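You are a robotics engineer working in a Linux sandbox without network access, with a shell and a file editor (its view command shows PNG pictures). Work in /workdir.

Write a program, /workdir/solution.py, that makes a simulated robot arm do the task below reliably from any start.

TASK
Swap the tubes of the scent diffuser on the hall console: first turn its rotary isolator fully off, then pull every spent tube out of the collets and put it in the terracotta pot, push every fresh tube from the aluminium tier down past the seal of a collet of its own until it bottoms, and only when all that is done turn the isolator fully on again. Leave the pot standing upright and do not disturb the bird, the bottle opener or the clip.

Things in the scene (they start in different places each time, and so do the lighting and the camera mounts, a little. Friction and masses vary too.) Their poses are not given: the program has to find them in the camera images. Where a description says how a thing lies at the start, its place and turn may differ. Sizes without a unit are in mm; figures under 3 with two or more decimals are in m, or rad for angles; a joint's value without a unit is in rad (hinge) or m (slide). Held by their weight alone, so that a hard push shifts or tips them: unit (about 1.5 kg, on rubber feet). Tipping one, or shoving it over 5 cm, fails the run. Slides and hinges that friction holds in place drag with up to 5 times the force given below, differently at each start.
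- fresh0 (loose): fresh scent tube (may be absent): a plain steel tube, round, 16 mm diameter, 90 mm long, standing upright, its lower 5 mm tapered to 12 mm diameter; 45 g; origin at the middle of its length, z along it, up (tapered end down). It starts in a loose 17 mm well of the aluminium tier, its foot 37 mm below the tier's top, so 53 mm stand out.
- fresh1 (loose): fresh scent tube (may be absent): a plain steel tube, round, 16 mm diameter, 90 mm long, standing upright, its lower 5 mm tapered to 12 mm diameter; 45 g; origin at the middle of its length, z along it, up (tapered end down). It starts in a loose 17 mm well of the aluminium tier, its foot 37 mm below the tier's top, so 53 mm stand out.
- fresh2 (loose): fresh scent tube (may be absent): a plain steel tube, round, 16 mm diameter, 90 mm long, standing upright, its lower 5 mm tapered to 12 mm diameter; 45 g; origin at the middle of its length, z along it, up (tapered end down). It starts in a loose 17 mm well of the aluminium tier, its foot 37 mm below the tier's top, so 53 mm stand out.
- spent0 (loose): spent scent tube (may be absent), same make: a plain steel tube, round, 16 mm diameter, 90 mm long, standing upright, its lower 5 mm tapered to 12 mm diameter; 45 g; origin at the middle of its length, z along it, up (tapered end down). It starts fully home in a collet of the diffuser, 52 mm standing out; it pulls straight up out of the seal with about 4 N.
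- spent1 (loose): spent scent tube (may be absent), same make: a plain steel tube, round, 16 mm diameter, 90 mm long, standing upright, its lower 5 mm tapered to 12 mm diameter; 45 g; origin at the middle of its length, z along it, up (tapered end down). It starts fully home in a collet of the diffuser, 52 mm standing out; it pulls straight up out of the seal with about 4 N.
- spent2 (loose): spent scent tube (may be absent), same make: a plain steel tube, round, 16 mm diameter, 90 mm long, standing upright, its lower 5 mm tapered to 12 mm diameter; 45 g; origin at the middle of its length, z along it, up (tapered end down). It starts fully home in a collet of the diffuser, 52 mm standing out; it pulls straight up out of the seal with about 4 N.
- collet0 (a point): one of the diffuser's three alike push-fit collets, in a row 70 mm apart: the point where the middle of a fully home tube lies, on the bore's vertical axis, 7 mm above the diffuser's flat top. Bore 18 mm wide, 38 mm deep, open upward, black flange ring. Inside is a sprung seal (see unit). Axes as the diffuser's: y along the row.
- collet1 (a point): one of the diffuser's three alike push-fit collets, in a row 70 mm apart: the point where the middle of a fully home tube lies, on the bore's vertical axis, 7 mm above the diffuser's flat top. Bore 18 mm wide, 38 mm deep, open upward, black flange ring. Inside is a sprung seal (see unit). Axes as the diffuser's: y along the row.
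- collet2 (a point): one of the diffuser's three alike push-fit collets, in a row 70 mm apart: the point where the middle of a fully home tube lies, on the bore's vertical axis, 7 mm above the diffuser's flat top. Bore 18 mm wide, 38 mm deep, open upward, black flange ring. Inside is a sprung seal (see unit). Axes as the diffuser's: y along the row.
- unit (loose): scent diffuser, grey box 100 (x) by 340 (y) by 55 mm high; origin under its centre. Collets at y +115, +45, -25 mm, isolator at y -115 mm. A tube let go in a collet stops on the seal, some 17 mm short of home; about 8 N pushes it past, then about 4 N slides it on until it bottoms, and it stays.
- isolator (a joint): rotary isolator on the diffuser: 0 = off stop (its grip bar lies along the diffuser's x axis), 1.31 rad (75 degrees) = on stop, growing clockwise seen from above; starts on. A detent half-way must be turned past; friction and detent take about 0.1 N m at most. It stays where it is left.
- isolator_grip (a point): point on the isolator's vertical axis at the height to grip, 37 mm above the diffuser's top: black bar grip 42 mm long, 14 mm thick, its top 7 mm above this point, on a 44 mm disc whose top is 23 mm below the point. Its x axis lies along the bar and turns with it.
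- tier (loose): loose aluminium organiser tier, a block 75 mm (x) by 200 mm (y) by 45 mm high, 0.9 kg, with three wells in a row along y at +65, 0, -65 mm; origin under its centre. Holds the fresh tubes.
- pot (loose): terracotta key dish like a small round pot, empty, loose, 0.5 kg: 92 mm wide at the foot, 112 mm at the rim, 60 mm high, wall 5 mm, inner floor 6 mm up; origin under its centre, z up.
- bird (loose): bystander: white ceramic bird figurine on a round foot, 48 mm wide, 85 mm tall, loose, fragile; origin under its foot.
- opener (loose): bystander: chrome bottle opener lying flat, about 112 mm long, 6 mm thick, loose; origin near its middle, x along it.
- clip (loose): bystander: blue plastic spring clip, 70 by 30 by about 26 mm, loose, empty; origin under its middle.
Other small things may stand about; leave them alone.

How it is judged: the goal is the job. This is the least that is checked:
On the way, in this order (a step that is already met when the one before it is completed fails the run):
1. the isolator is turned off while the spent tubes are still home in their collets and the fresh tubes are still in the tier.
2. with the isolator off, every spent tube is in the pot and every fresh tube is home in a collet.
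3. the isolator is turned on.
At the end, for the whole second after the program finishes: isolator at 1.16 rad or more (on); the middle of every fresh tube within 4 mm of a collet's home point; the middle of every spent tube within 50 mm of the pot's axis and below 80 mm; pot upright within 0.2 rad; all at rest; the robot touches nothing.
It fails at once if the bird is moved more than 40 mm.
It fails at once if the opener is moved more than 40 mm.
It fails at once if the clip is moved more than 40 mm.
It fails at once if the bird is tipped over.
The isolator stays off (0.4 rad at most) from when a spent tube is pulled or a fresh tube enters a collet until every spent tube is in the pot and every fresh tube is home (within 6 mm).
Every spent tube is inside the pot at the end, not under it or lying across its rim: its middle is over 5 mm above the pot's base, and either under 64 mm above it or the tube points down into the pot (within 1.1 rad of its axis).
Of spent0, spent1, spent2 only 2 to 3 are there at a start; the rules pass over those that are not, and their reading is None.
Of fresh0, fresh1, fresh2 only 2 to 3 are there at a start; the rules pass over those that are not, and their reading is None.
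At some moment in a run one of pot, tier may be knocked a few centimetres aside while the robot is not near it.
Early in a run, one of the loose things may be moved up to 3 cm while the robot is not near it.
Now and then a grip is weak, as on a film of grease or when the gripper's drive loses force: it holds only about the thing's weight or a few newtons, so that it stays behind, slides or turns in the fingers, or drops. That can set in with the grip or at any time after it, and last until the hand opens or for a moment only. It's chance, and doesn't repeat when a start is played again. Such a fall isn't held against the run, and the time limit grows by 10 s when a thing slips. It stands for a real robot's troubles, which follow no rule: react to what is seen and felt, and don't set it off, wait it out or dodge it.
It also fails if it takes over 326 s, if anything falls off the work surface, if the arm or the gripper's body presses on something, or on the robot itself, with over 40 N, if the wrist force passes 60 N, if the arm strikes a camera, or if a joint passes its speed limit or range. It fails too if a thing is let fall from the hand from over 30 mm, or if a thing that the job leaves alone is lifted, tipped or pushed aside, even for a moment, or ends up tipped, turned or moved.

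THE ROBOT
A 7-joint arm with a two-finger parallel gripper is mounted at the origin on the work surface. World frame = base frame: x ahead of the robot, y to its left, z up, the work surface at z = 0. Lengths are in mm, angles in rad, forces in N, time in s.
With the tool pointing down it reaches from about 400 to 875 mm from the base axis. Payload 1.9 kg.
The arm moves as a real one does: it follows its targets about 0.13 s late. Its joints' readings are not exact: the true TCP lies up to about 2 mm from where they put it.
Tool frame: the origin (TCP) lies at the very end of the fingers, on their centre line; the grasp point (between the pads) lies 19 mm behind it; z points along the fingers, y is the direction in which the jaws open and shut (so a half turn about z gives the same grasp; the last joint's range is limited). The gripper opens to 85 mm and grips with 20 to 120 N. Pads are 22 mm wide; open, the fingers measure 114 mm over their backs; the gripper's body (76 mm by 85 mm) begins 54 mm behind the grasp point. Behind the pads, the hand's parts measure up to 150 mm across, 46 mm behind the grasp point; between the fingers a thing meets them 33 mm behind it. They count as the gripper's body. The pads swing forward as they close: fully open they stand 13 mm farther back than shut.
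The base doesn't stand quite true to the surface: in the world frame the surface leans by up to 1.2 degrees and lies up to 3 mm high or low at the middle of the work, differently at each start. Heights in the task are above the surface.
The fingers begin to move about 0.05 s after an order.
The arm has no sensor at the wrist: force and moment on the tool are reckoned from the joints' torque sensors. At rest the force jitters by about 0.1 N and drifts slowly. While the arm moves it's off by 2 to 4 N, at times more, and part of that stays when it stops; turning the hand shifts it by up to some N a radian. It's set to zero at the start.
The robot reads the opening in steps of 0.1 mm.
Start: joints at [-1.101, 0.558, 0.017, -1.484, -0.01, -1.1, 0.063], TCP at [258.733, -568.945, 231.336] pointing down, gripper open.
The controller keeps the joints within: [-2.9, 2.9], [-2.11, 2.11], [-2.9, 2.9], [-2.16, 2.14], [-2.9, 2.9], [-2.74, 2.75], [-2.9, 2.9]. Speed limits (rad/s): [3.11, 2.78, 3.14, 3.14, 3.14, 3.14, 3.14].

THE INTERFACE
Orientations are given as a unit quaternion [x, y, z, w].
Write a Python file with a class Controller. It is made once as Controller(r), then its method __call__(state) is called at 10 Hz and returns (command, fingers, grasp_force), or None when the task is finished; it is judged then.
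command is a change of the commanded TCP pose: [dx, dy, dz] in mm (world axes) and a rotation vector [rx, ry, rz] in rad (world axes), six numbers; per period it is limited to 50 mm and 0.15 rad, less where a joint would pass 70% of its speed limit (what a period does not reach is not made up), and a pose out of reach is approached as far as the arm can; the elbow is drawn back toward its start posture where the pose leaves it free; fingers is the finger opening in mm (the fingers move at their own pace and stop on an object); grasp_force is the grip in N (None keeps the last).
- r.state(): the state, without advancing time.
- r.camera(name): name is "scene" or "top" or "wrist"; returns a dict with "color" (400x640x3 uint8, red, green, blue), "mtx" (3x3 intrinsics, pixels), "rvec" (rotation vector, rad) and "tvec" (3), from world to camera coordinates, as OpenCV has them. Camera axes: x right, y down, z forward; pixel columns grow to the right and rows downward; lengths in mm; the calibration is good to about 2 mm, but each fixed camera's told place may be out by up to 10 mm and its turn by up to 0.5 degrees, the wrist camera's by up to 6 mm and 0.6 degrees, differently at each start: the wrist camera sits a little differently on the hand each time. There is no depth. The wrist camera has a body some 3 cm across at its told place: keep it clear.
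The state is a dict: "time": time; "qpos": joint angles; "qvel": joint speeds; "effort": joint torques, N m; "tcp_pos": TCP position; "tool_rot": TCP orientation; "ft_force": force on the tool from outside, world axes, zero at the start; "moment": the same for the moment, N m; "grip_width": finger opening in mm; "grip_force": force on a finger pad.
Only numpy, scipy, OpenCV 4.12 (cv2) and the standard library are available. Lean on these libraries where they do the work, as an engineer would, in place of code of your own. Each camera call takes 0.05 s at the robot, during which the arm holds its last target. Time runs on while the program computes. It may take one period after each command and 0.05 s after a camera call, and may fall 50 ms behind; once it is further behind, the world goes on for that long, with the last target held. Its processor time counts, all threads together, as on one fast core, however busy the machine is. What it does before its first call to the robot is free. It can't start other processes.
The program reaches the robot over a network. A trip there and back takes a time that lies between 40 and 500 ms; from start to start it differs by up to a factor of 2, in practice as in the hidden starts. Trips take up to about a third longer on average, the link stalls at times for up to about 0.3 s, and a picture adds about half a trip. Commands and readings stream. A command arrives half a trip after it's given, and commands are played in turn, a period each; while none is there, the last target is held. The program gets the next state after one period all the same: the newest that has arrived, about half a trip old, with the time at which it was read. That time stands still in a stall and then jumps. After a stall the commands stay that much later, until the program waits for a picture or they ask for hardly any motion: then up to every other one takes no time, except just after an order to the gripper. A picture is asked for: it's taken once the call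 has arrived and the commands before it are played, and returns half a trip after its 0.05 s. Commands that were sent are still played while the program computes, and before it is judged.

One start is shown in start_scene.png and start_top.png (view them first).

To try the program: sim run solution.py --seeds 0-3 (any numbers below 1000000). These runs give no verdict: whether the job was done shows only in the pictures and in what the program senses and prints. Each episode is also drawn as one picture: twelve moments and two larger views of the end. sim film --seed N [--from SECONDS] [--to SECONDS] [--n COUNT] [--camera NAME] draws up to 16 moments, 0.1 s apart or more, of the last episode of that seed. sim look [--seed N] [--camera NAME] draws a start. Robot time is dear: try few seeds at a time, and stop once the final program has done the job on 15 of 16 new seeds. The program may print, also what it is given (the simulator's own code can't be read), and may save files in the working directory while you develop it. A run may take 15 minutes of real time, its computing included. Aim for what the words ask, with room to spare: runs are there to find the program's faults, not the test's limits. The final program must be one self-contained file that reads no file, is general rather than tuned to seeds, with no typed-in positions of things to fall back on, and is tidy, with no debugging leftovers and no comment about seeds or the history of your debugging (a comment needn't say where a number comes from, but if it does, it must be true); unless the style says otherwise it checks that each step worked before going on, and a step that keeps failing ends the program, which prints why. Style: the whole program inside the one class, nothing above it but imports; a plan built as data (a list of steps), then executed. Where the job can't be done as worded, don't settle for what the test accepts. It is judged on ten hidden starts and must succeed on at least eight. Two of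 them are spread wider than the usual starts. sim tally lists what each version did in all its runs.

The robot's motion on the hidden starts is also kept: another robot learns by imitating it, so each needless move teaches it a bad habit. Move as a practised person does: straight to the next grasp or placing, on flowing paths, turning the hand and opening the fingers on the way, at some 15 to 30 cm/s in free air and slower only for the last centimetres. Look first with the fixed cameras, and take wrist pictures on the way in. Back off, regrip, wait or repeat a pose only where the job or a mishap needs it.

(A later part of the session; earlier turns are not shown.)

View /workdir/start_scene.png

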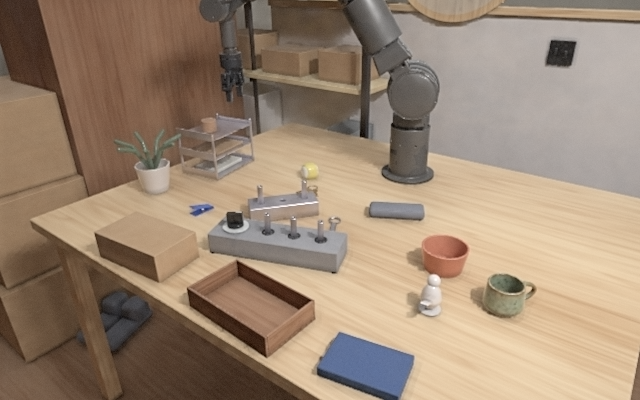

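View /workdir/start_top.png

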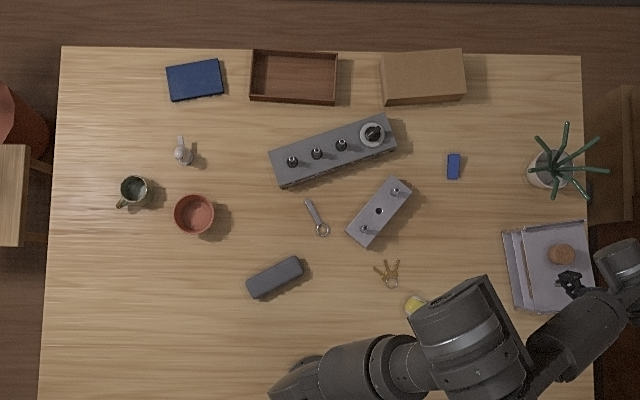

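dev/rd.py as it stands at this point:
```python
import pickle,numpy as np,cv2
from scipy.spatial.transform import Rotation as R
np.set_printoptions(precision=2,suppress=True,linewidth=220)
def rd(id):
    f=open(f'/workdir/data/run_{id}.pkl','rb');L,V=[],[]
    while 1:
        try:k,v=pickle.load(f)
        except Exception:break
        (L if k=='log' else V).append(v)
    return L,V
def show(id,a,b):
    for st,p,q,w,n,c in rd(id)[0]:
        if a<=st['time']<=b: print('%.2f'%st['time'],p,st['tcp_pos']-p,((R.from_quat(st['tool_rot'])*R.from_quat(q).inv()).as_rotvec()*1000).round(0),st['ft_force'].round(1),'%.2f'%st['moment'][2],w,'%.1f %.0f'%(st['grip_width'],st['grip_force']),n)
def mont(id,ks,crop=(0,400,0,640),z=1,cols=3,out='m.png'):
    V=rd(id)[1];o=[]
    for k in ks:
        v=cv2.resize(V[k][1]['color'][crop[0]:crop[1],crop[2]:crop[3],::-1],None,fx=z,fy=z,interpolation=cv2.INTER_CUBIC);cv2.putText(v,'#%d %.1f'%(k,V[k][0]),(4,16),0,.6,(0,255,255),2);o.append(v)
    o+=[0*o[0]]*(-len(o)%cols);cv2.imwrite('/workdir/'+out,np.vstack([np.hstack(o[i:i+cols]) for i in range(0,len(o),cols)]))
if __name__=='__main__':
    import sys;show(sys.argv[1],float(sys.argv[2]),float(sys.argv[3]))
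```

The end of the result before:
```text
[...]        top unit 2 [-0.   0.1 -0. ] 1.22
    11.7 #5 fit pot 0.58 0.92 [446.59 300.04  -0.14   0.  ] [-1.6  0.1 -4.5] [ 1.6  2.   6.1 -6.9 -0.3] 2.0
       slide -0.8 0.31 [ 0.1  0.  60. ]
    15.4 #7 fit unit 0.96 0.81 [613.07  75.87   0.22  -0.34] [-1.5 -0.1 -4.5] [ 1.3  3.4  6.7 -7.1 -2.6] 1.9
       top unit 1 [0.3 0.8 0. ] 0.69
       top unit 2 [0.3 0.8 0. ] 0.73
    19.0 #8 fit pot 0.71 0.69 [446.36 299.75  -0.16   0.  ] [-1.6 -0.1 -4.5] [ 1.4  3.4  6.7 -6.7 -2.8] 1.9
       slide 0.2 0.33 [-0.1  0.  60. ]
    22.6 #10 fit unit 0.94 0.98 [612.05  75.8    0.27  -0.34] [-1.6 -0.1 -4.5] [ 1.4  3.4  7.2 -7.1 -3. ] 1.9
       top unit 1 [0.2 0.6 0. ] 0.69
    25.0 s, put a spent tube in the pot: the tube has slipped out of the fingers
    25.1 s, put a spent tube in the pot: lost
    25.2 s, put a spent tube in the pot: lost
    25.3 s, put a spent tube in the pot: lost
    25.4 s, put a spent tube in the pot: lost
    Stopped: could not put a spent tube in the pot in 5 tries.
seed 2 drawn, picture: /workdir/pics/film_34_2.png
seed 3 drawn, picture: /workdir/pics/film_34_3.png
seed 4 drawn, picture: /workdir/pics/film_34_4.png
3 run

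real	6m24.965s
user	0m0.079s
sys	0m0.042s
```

```bash
cd /workdir; python3 dev/rd.py 740497 23.3 26 | cut -c1-150; python3 -c "
import sys;sys.path.insert(0,'dev')
from rd import *
mont(968702,[5,8,11,12,13,16,18,21,23])"
```

View /workdir/pics/film_34_4.png

View /workdir/m.png

```text
23.32 [627.99 118.8  110.01] [-15.95  15.64  34.74] [-1.  2.  1.] [ 2.6 -0.2  1.4] 0.05 34 34.0 0 move_tube/take/grasp/glide
23.42 [627.92 118.77 100.06] [-7.99  6.54 35.36] [-1.  4. -2.] [ 3.  -0.2  1.4] 0.05 34 34.0 0 move_tube/take/grasp/glide
23.53 [627.85 118.74  90.15] [-3.27  0.24 34.91] [-1.  5. -2.] [ 4.1 -0.6  0.6] 0.09 34 34.0 0 move_tube/take/grasp/glide
23.62 [627.79 118.72  81.77] [-0.05 -0.81 36.02] [-1.  1. -2.] [ 3.5 -0.9 -0.3] 0.10 34 34.0 0 move_tube/take/grasp/glide
23.73 [627.77 118.71  78.83] [ 3.07  0.24 29.33] [ 1. -4. -1.] [ 3.1 -1.4  2.4] 0.13 34 34.0 0 move_tube/take/grasp/glide
23.81 [627.77 118.71  78.83] [ 2.27  0.3  20.69] [ 1. -3. -0.] [ 4.3 -1.7  1.7] 0.17 34 34.0 0 move_tube/take/grasp/close
23.93 [627.77 118.71  78.83] [1.12 0.12 9.2 ] [ 0. -1.  0.] [ 2.7 -0.4  1.4] 0.07 0 34.0 0 move_tube/take/grasp/close
24.03 [627.77 118.71  78.83] [0.19 0.03 1.85] [-0.  1.  1.] [ 4.1 -0.8  1.5] 0.11 0 34.0 0 move_tube/take/grasp/close
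24.12 [627.77 118.71  78.83] [-0.01  0.1  -0.11] [-0.  1.  1.] [ 3.8 -1.7  1.6] 0.17 0 33.4 0 move_tube/take/grasp/close
24.20 [627.77 118.71  78.83] [ 0.13  0.19 -0.2 ] [-0.  1.  2.] [ 3.6 -1.7  1.9] 0.16 0 23.2 0 move_tube/take/grasp/close
24.33 [627.79 118.72  82.42] [ 0.14  0.16 -3.78] [-0.  0.  2.] [3.7 0.  5.7] 0.12 0 15.1 27 move_tube/put_in_pot/approach/glide
24.43 [627.86 118.75  91.15] [  0.1    0.13 -12.52] [-0.  0.  2.] [3.7 0.5 5.9] 0.12 0 15.1 27 move_tube/put_in_pot/approach/glide
24.52 [627.93 118.77 100.87] [  0.05   0.02 -22.38] [0. 1. 1.] [ 3.5 -0.4  1.8] 0.11 0 15.6 8 move_tube/put_in_pot/approach/glide
24.63 [628.   118.8  110.59] [  0.29  -0.03 -31.33] [ 1. -0. -0.] [ 4.3 -0.9 -0.3] 0.11 0 15.9 1 move_tube/put_in_pot/approach/glide
24.73 [628.07 118.83 120.61] [ -0.6   -0.62 -36.35] [ 0. -0.  0.] [ 4.3  0.4 -1.5] 0.08 0 16.0 1 move_tube/put_in_pot/approach/glide
24.82 [628.17 118.88 135.57] [ -1.53  -0.7  -42.19] [-0.  2.  0.] [ 4.1 -0.6 -2.5] 0.11 0 16.2 0 move_tube/put_in_pot/approach/glide
24.92 [628.32 118.94 156.18] [ -0.9   -0.6  -53.07] [ 0.  0. -0.] [ 3.6 -0.6 -3.3] 0.09 0 15.9 1 move_tube/put_in_pot/approach/glide
25.02 [628.32 118.94 156.18] [ -0.6   -0.37 -42.04] [ 1.  0. -1.] [ 4.3 -0.3 -0.7] 0.09 0 8.5 0 
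25.12 [628.32 118.94 156.18] [ -0.66  -0.66 -30.38] [-1.  1.  0.] [ 4.7 -0.4 -2.6] 0.10 0 0.0 0 
25.21 [628.32 118.94 156.18] [ -0.72  -0.58 -17.13] [-1.  2.  0.] [ 3.3 -1.  -2.5] 0.12 0 0.0 0 
25.33 [628.32 118.94 156.18] [ 1.21 -0.13  0.2 ] [ 1. -5.  0.] [ 3.9 -2.9 -1. ] 0.23 0 0.0 0 
25.43 [628.32 118.94 156.18] [ 0.69 -0.14  1.85] [ 1. -4.  0.] [ 3.8 -1.9 -1.2] 0.18 0 0.0 0 
25.52 [628.32 118.94 156.18] [ 0.43 -0.13  1.88] [ 1. -3. -0.] [ 4.3 -2.  -1.1] 0.18 0 0.0 0
```

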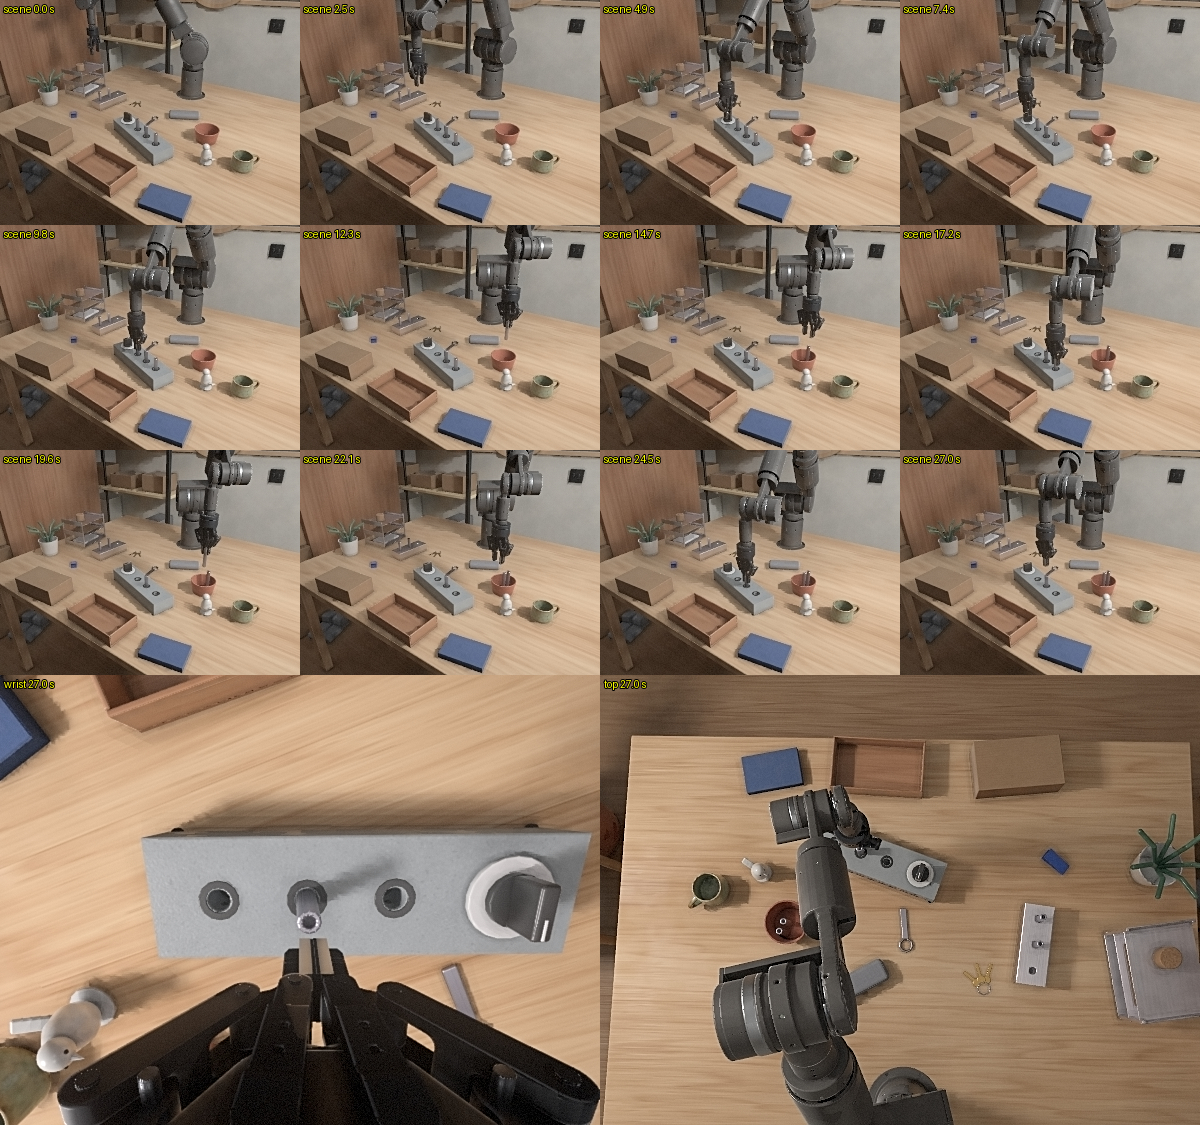

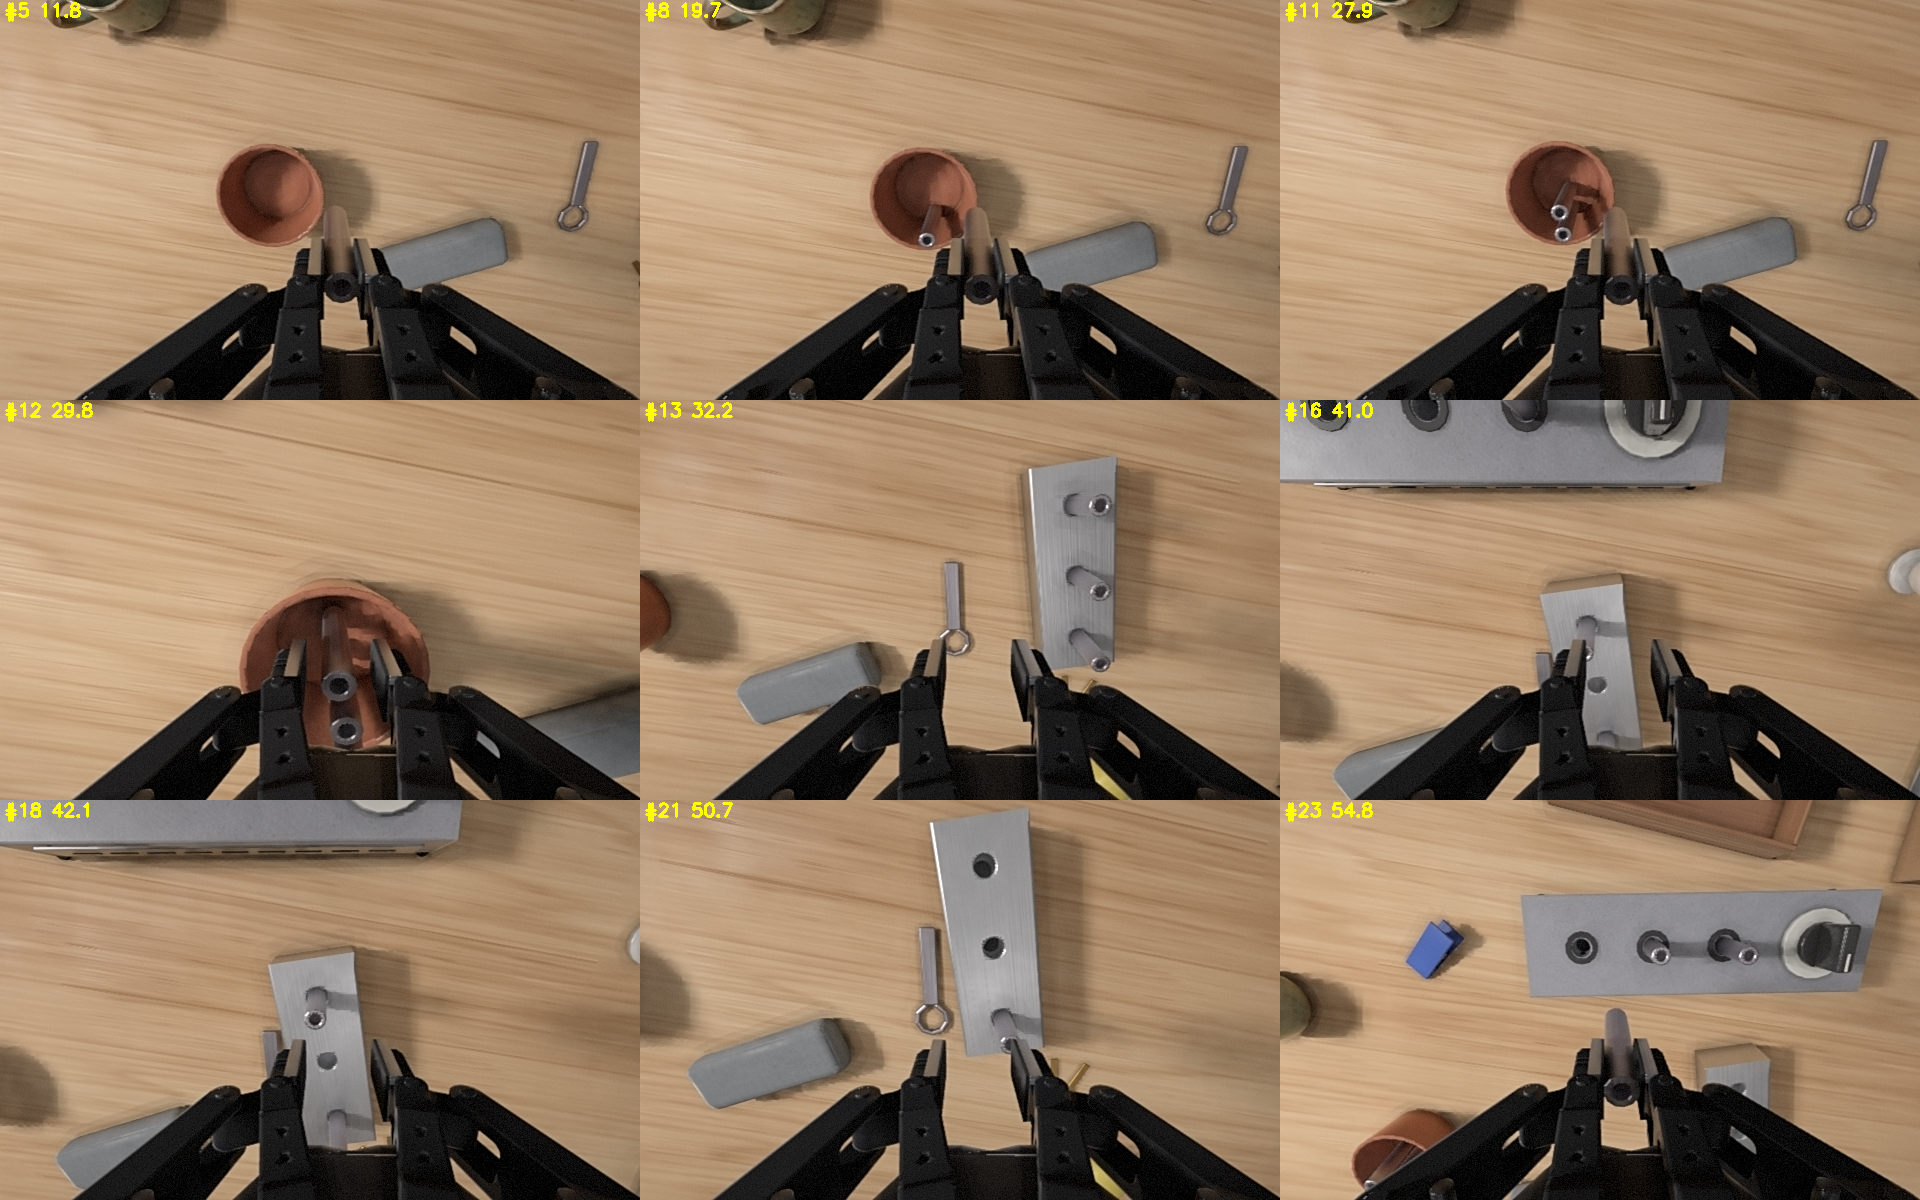

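```bash
cd /workdir; cat > dev/push.py <<'E'
import sys;sys.path.insert(0,'dev')
from rd import *
for id in sys.argv[1:]:
    L=rd(id)[0];rows=[]
    for k,(st,p,q,w,n,c) in enumerate(L):
        if 'push_home' in n: rows.append([st['time'],st['tcp_pos'][2],*(st['tcp_pos']-p)[:2],*st['ft_force']])
        elif rows:
            r=np.array(rows);r[:,4:]-=r[0,4:];print(id,'t',r[0,0]);print(r[:,1:].T.round(1));rows=[]
E
python3 dev/push.py 968702 254301; python3 -c "
import sys;sys.path.insert(0,'dev')
from rd import *
mont(968702,[15,20,24],(150,340,250,430),3)"
```

View /workdir/m.png

```text
968702 t 36.6917
[[136.1 131.2 125.6 123.1 123.1 115.2 114.  111.7 108.2 104.5 101.   97.8  95.4  92.1  88.5  85.5  82.5  81.2  80.6  80.   79.6  79.6  79.5  79.4]
 [  0.5   0.4   0.2  -0.   -0.1  -0.2  -0.2   0.1  -0.1  -0.2  -0.2  -0.3   0.3   0.2   0.2   0.2   0.2   0.1   0.2   0.2   0.3   0.5   0.8   0.9]
 [  0.9   1.3   1.8   2.1   2.    1.4   0.5  -0.1  -0.2  -0.3  -0.3  -0.4  -0.8  -0.9  -0.9  -0.9  -0.9  -0.9  -0.9  -0.9  -0.9  -1.   -0.9  -0.9]
 [  0.   -0.1  -0.5  -0.1  -0.1   0.8   0.3   0.4   1.3   1.3  -0.3  -1.6  -2.8  -2.8  -1.7  -1.8  -1.3  -0.3  -0.9  -0.6  -1.1  -2.2  -4.1  -5.4]
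 [  0.   -1.9  -1.2  -0.6  -0.6   1.    0.5   0.1   0.3   0.2  -1.   -0.2  -0.3  -1.2  -0.9  -2.8  -3.6  -2.5  -3.5  -3.   -2.   -1.7  -1.2  -0.1]
 [  0.   -0.7  -0.2  -0.5  -0.5  -0.8   0.7   0.7   0.1  -0.9  -1.2   2.9  10.3   6.    6.5   5.8   6.2   5.9   5.7   5.   13.   15.6  22.4  27.8]]
968702 t 46.025
[[136.5 131.7 126.  121.9 118.6 115.3 112.5 108.5 105.  101.7  98.3  95.4  92.5  88.9  85.5  82.8  81.5  80.9  80.3  79.7  79.   78.8  78.8]
 [  0.4   0.4   0.1  -0.1  -0.   -0.1  -0.1  -0.2  -0.2  -0.2  -0.3  -0.2   0.1  -0.   -0.1  -0.1  -0.1  -0.1  -0.1  -0.1  -0.1   0.1   0.3]
 [ -0.4  -0.5   0.1   0.4   0.3   0.2   0.2   0.1   0.1   0.1   0.   -0.1  -0.1   0.4   0.8   0.8   0.8   0.7   0.7   0.7   0.7   0.7   0.6]
 [  0.   -1.2   0.3   0.    1.3   0.7   1.3   0.5   1.1   0.7  -0.4  -0.8  -1.6  -2.1  -1.8  -1.3  -1.6  -1.2  -1.3  -1.1  -1.3  -2.7  -3.7]
 [  0.   -0.9   0.2   0.9   0.1   0.3   0.6   0.4  -0.1   0.5   1.2   1.    0.7  -0.9   0.2  -1.   -0.6  -0.1   0.3   0.8   0.5   0.6   2.3]
 [  0.   -0.    0.3   0.6   1.2   0.9   0.8   1.1   0.3   1.    2.3  12.9   7.3   6.2   7.8   7.4   7.3   7.    6.7   6.6   9.1  16.2  20.4]]
968702 t 55.6917
[[136.7 131.9 126.3 122.4 119.8 116.  112.5 109.1 105.7 102.3  99.5  95.7  94.2  89.8  86.3  83.7  82.2  81.6  81.1  80.4  79.7  79.   78.4  77.9]
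 [ -0.4  -0.2  -0.2  -0.2  -0.1  -0.   -0.1  -0.1  -0.2  -0.2  -0.2  -0.2   0.1   0.2   0.2   0.2   0.1   0.2   0.2   0.2   0.2   0.2   0.2   0.3]
 [  3.4   2.4   1.    0.2  -0.1  -0.3  -0.3  -0.3  -0.4  -0.4  -0.3  -0.4  -0.5  -0.8  -0.8  -0.8  -0.8  -0.8  -0.8  -0.8  -0.8  -0.8  -0.8  -0.8]
 [  0.   -0.3   0.5   0.8   0.5   0.2   0.6   2.2   1.5   1.8   1.6   0.5  -0.9  -1.4  -0.1   0.6   0.9   0.6   0.5   0.8   0.9   1.    0.9   0.1]
 [  0.    0.3   0.9   1.2   0.1   0.2  -1.5  -0.6  -0.6   0.7   0.4   0.9  -0.5  -1.8  -2.    0.1   0.3   0.3   0.1   0.4  -0.6  -0.3  -0.9  -0.6]
 [  0.    0.1  -0.6  -1.2  -0.6  -1.9  -3.5  -2.9  -1.4  -0.9  -1.1   3.9  11.4   6.4   6.3   5.3   5.    4.5   5.4   5.5   5.6   5.8   5.6  12.1]]
254301 t 33.2083
[[133.5 128.9 123.4 119.4 116.  112.7 109.9 105.9 102.8  99.4  96.   92.6  89.9  87.9  83.   80.3  78.9  78.3  77.7  77.1  76.4  75.7  75.4  75.3]
 [  0.2   0.3   0.2   0.1   0.2   0.2   0.2   0.3   0.3   0.3   0.3   0.6   0.8   0.6   0.6   0.5   0.5   0.5   0.5   0.6   0.6   0.6   0.7   0.9]
 [ -1.4  -1.   -0.7  -0.1   0.3   0.5   0.6   0.4   0.3   0.5   0.4   0.2   0.2   0.2   0.3   0.3   0.3   0.3   0.3   0.3   0.3   0.3   0.2   0.2]
 [  0.    0.1   0.1   0.6   0.5   0.6   1.5   0.3   1.4   2.2   0.8   2.3   1.4   1.6   0.3   0.2  -0.   -0.1  -0.7  -0.1  -0.3   1.   -0.1  -1.1]
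 [  0.    0.5   0.8   1.6   1.4  -0.4   1.6  -1.   -0.5  -1.1  -2.   -0.3   0.2  -1.2  -0.1  -0.4  -1.1  -1.8  -1.5  -1.6  -0.9  -1.2  -0.9  -0.1]
 [  0.    0.9  -1.6  -0.3   1.5   1.9   1.2   0.9   0.    0.1  -0.    8.    7.1   7.2   7.7   6.8   6.6   5.9   7.4   6.7   6.7   6.8  19.1  25.1]]
254301 t 42.6
[[133.9 128.9 124.8 120.  116.7 113.5 110.  106.6 103.2  99.8  96.5  93.7  90.6  90.6  84.2  82.8  81.9  80.5  79.5  78.8  78.1  77.5  76.9  76.8]
 [  0.5   0.4   0.3   0.1   0.1   0.1   0.1   0.    0.    0.    0.1   0.5   0.8   0.8   0.6   0.5   0.7   0.6   0.6   0.6   0.6   0.6   0.7   0.9]
 [ -0.1  -0.5  -0.5  -0.4  -0.4  -0.4  -0.4  -0.4  -0.4  -0.4  -0.4  -0.5  -0.4  -0.4   0.    0.1   0.    0.    0.    0.    0.    0.    0.   -0.1]
 [  0.   -1.   -1.8  -2.2  -2.   -1.1  -1.2  -1.1   0.7   0.1   0.8  -0.2   0.1   0.1   0.5   1.    0.7   0.6   0.   -0.4  -0.3   0.4  -0.7  -2.1]
 [  0.   -1.3  -0.2  -1.5  -0.7  -0.5  -0.8  -2.   -0.3  -0.1   0.6   0.1   0.3   0.3   0.7   0.1   0.   -0.    0.5  -0.3   0.7   1.2   1.4   2.2]
 [  0.   -1.5  -2.5  -1.7  -2.5  -1.9  -3.2  -3.   -1.2  -0.5  -0.3   6.8   7.7   7.7   3.1   1.6   3.9   4.    3.5   4.3   4.1   4.3  10.9  19.6]]
254301 t 52.5083
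[[135.8 130.5 125.5 121.5 118.  114.7 111.2 107.8 104.4 101.   97.6  94.8  92.   88.2  84.9  82.2  80.9  80.3  79.7  79.   78.5  78.1  78. ]
 [  0.5   0.5   0.4   0.4   0.5   0.6   0.3   0.2   0.1   0.1   0.1   0.4   0.7   0.6   0.6   0.5   0.5   0.6   0.6   0.6   0.6   0.8   1. ]
 [  1.4   1.8   0.8  -0.4  -0.9  -1.2  -0.7  -0.6  -0.5  -0.5  -0.5  -0.5  -0.4  -0.1   0.1   0.1   0.1   0.1   0.1   0.1   0.1   0.1   0. ]
 [  0.    0.3  -0.4  -0.8  -1.   -0.2  -0.6   0.2  -0.8   0.6   0.6  -1.1  -1.3   0.3  -0.6  -0.5  -0.4  -1.   -1.1  -0.4  -0.4  -1.1  -2.3]
 [  0.    1.1  -0.2  -0.1  -0.2  -0.2   1.7   0.8   2.    1.7   0.9   2.    1.9   2.8   2.1   1.7   1.2   1.8   1.6   1.3   1.6   1.5   1.5]
 [  0.   -1.2  -1.1  -1.7  -0.7  -0.3  -0.5  -1.1  -0.9  -2.4  -2.7   8.7   8.    7.1   7.1   7.4   6.7   6.4   7.4   6.9   7.   18.6  24.3]]
```

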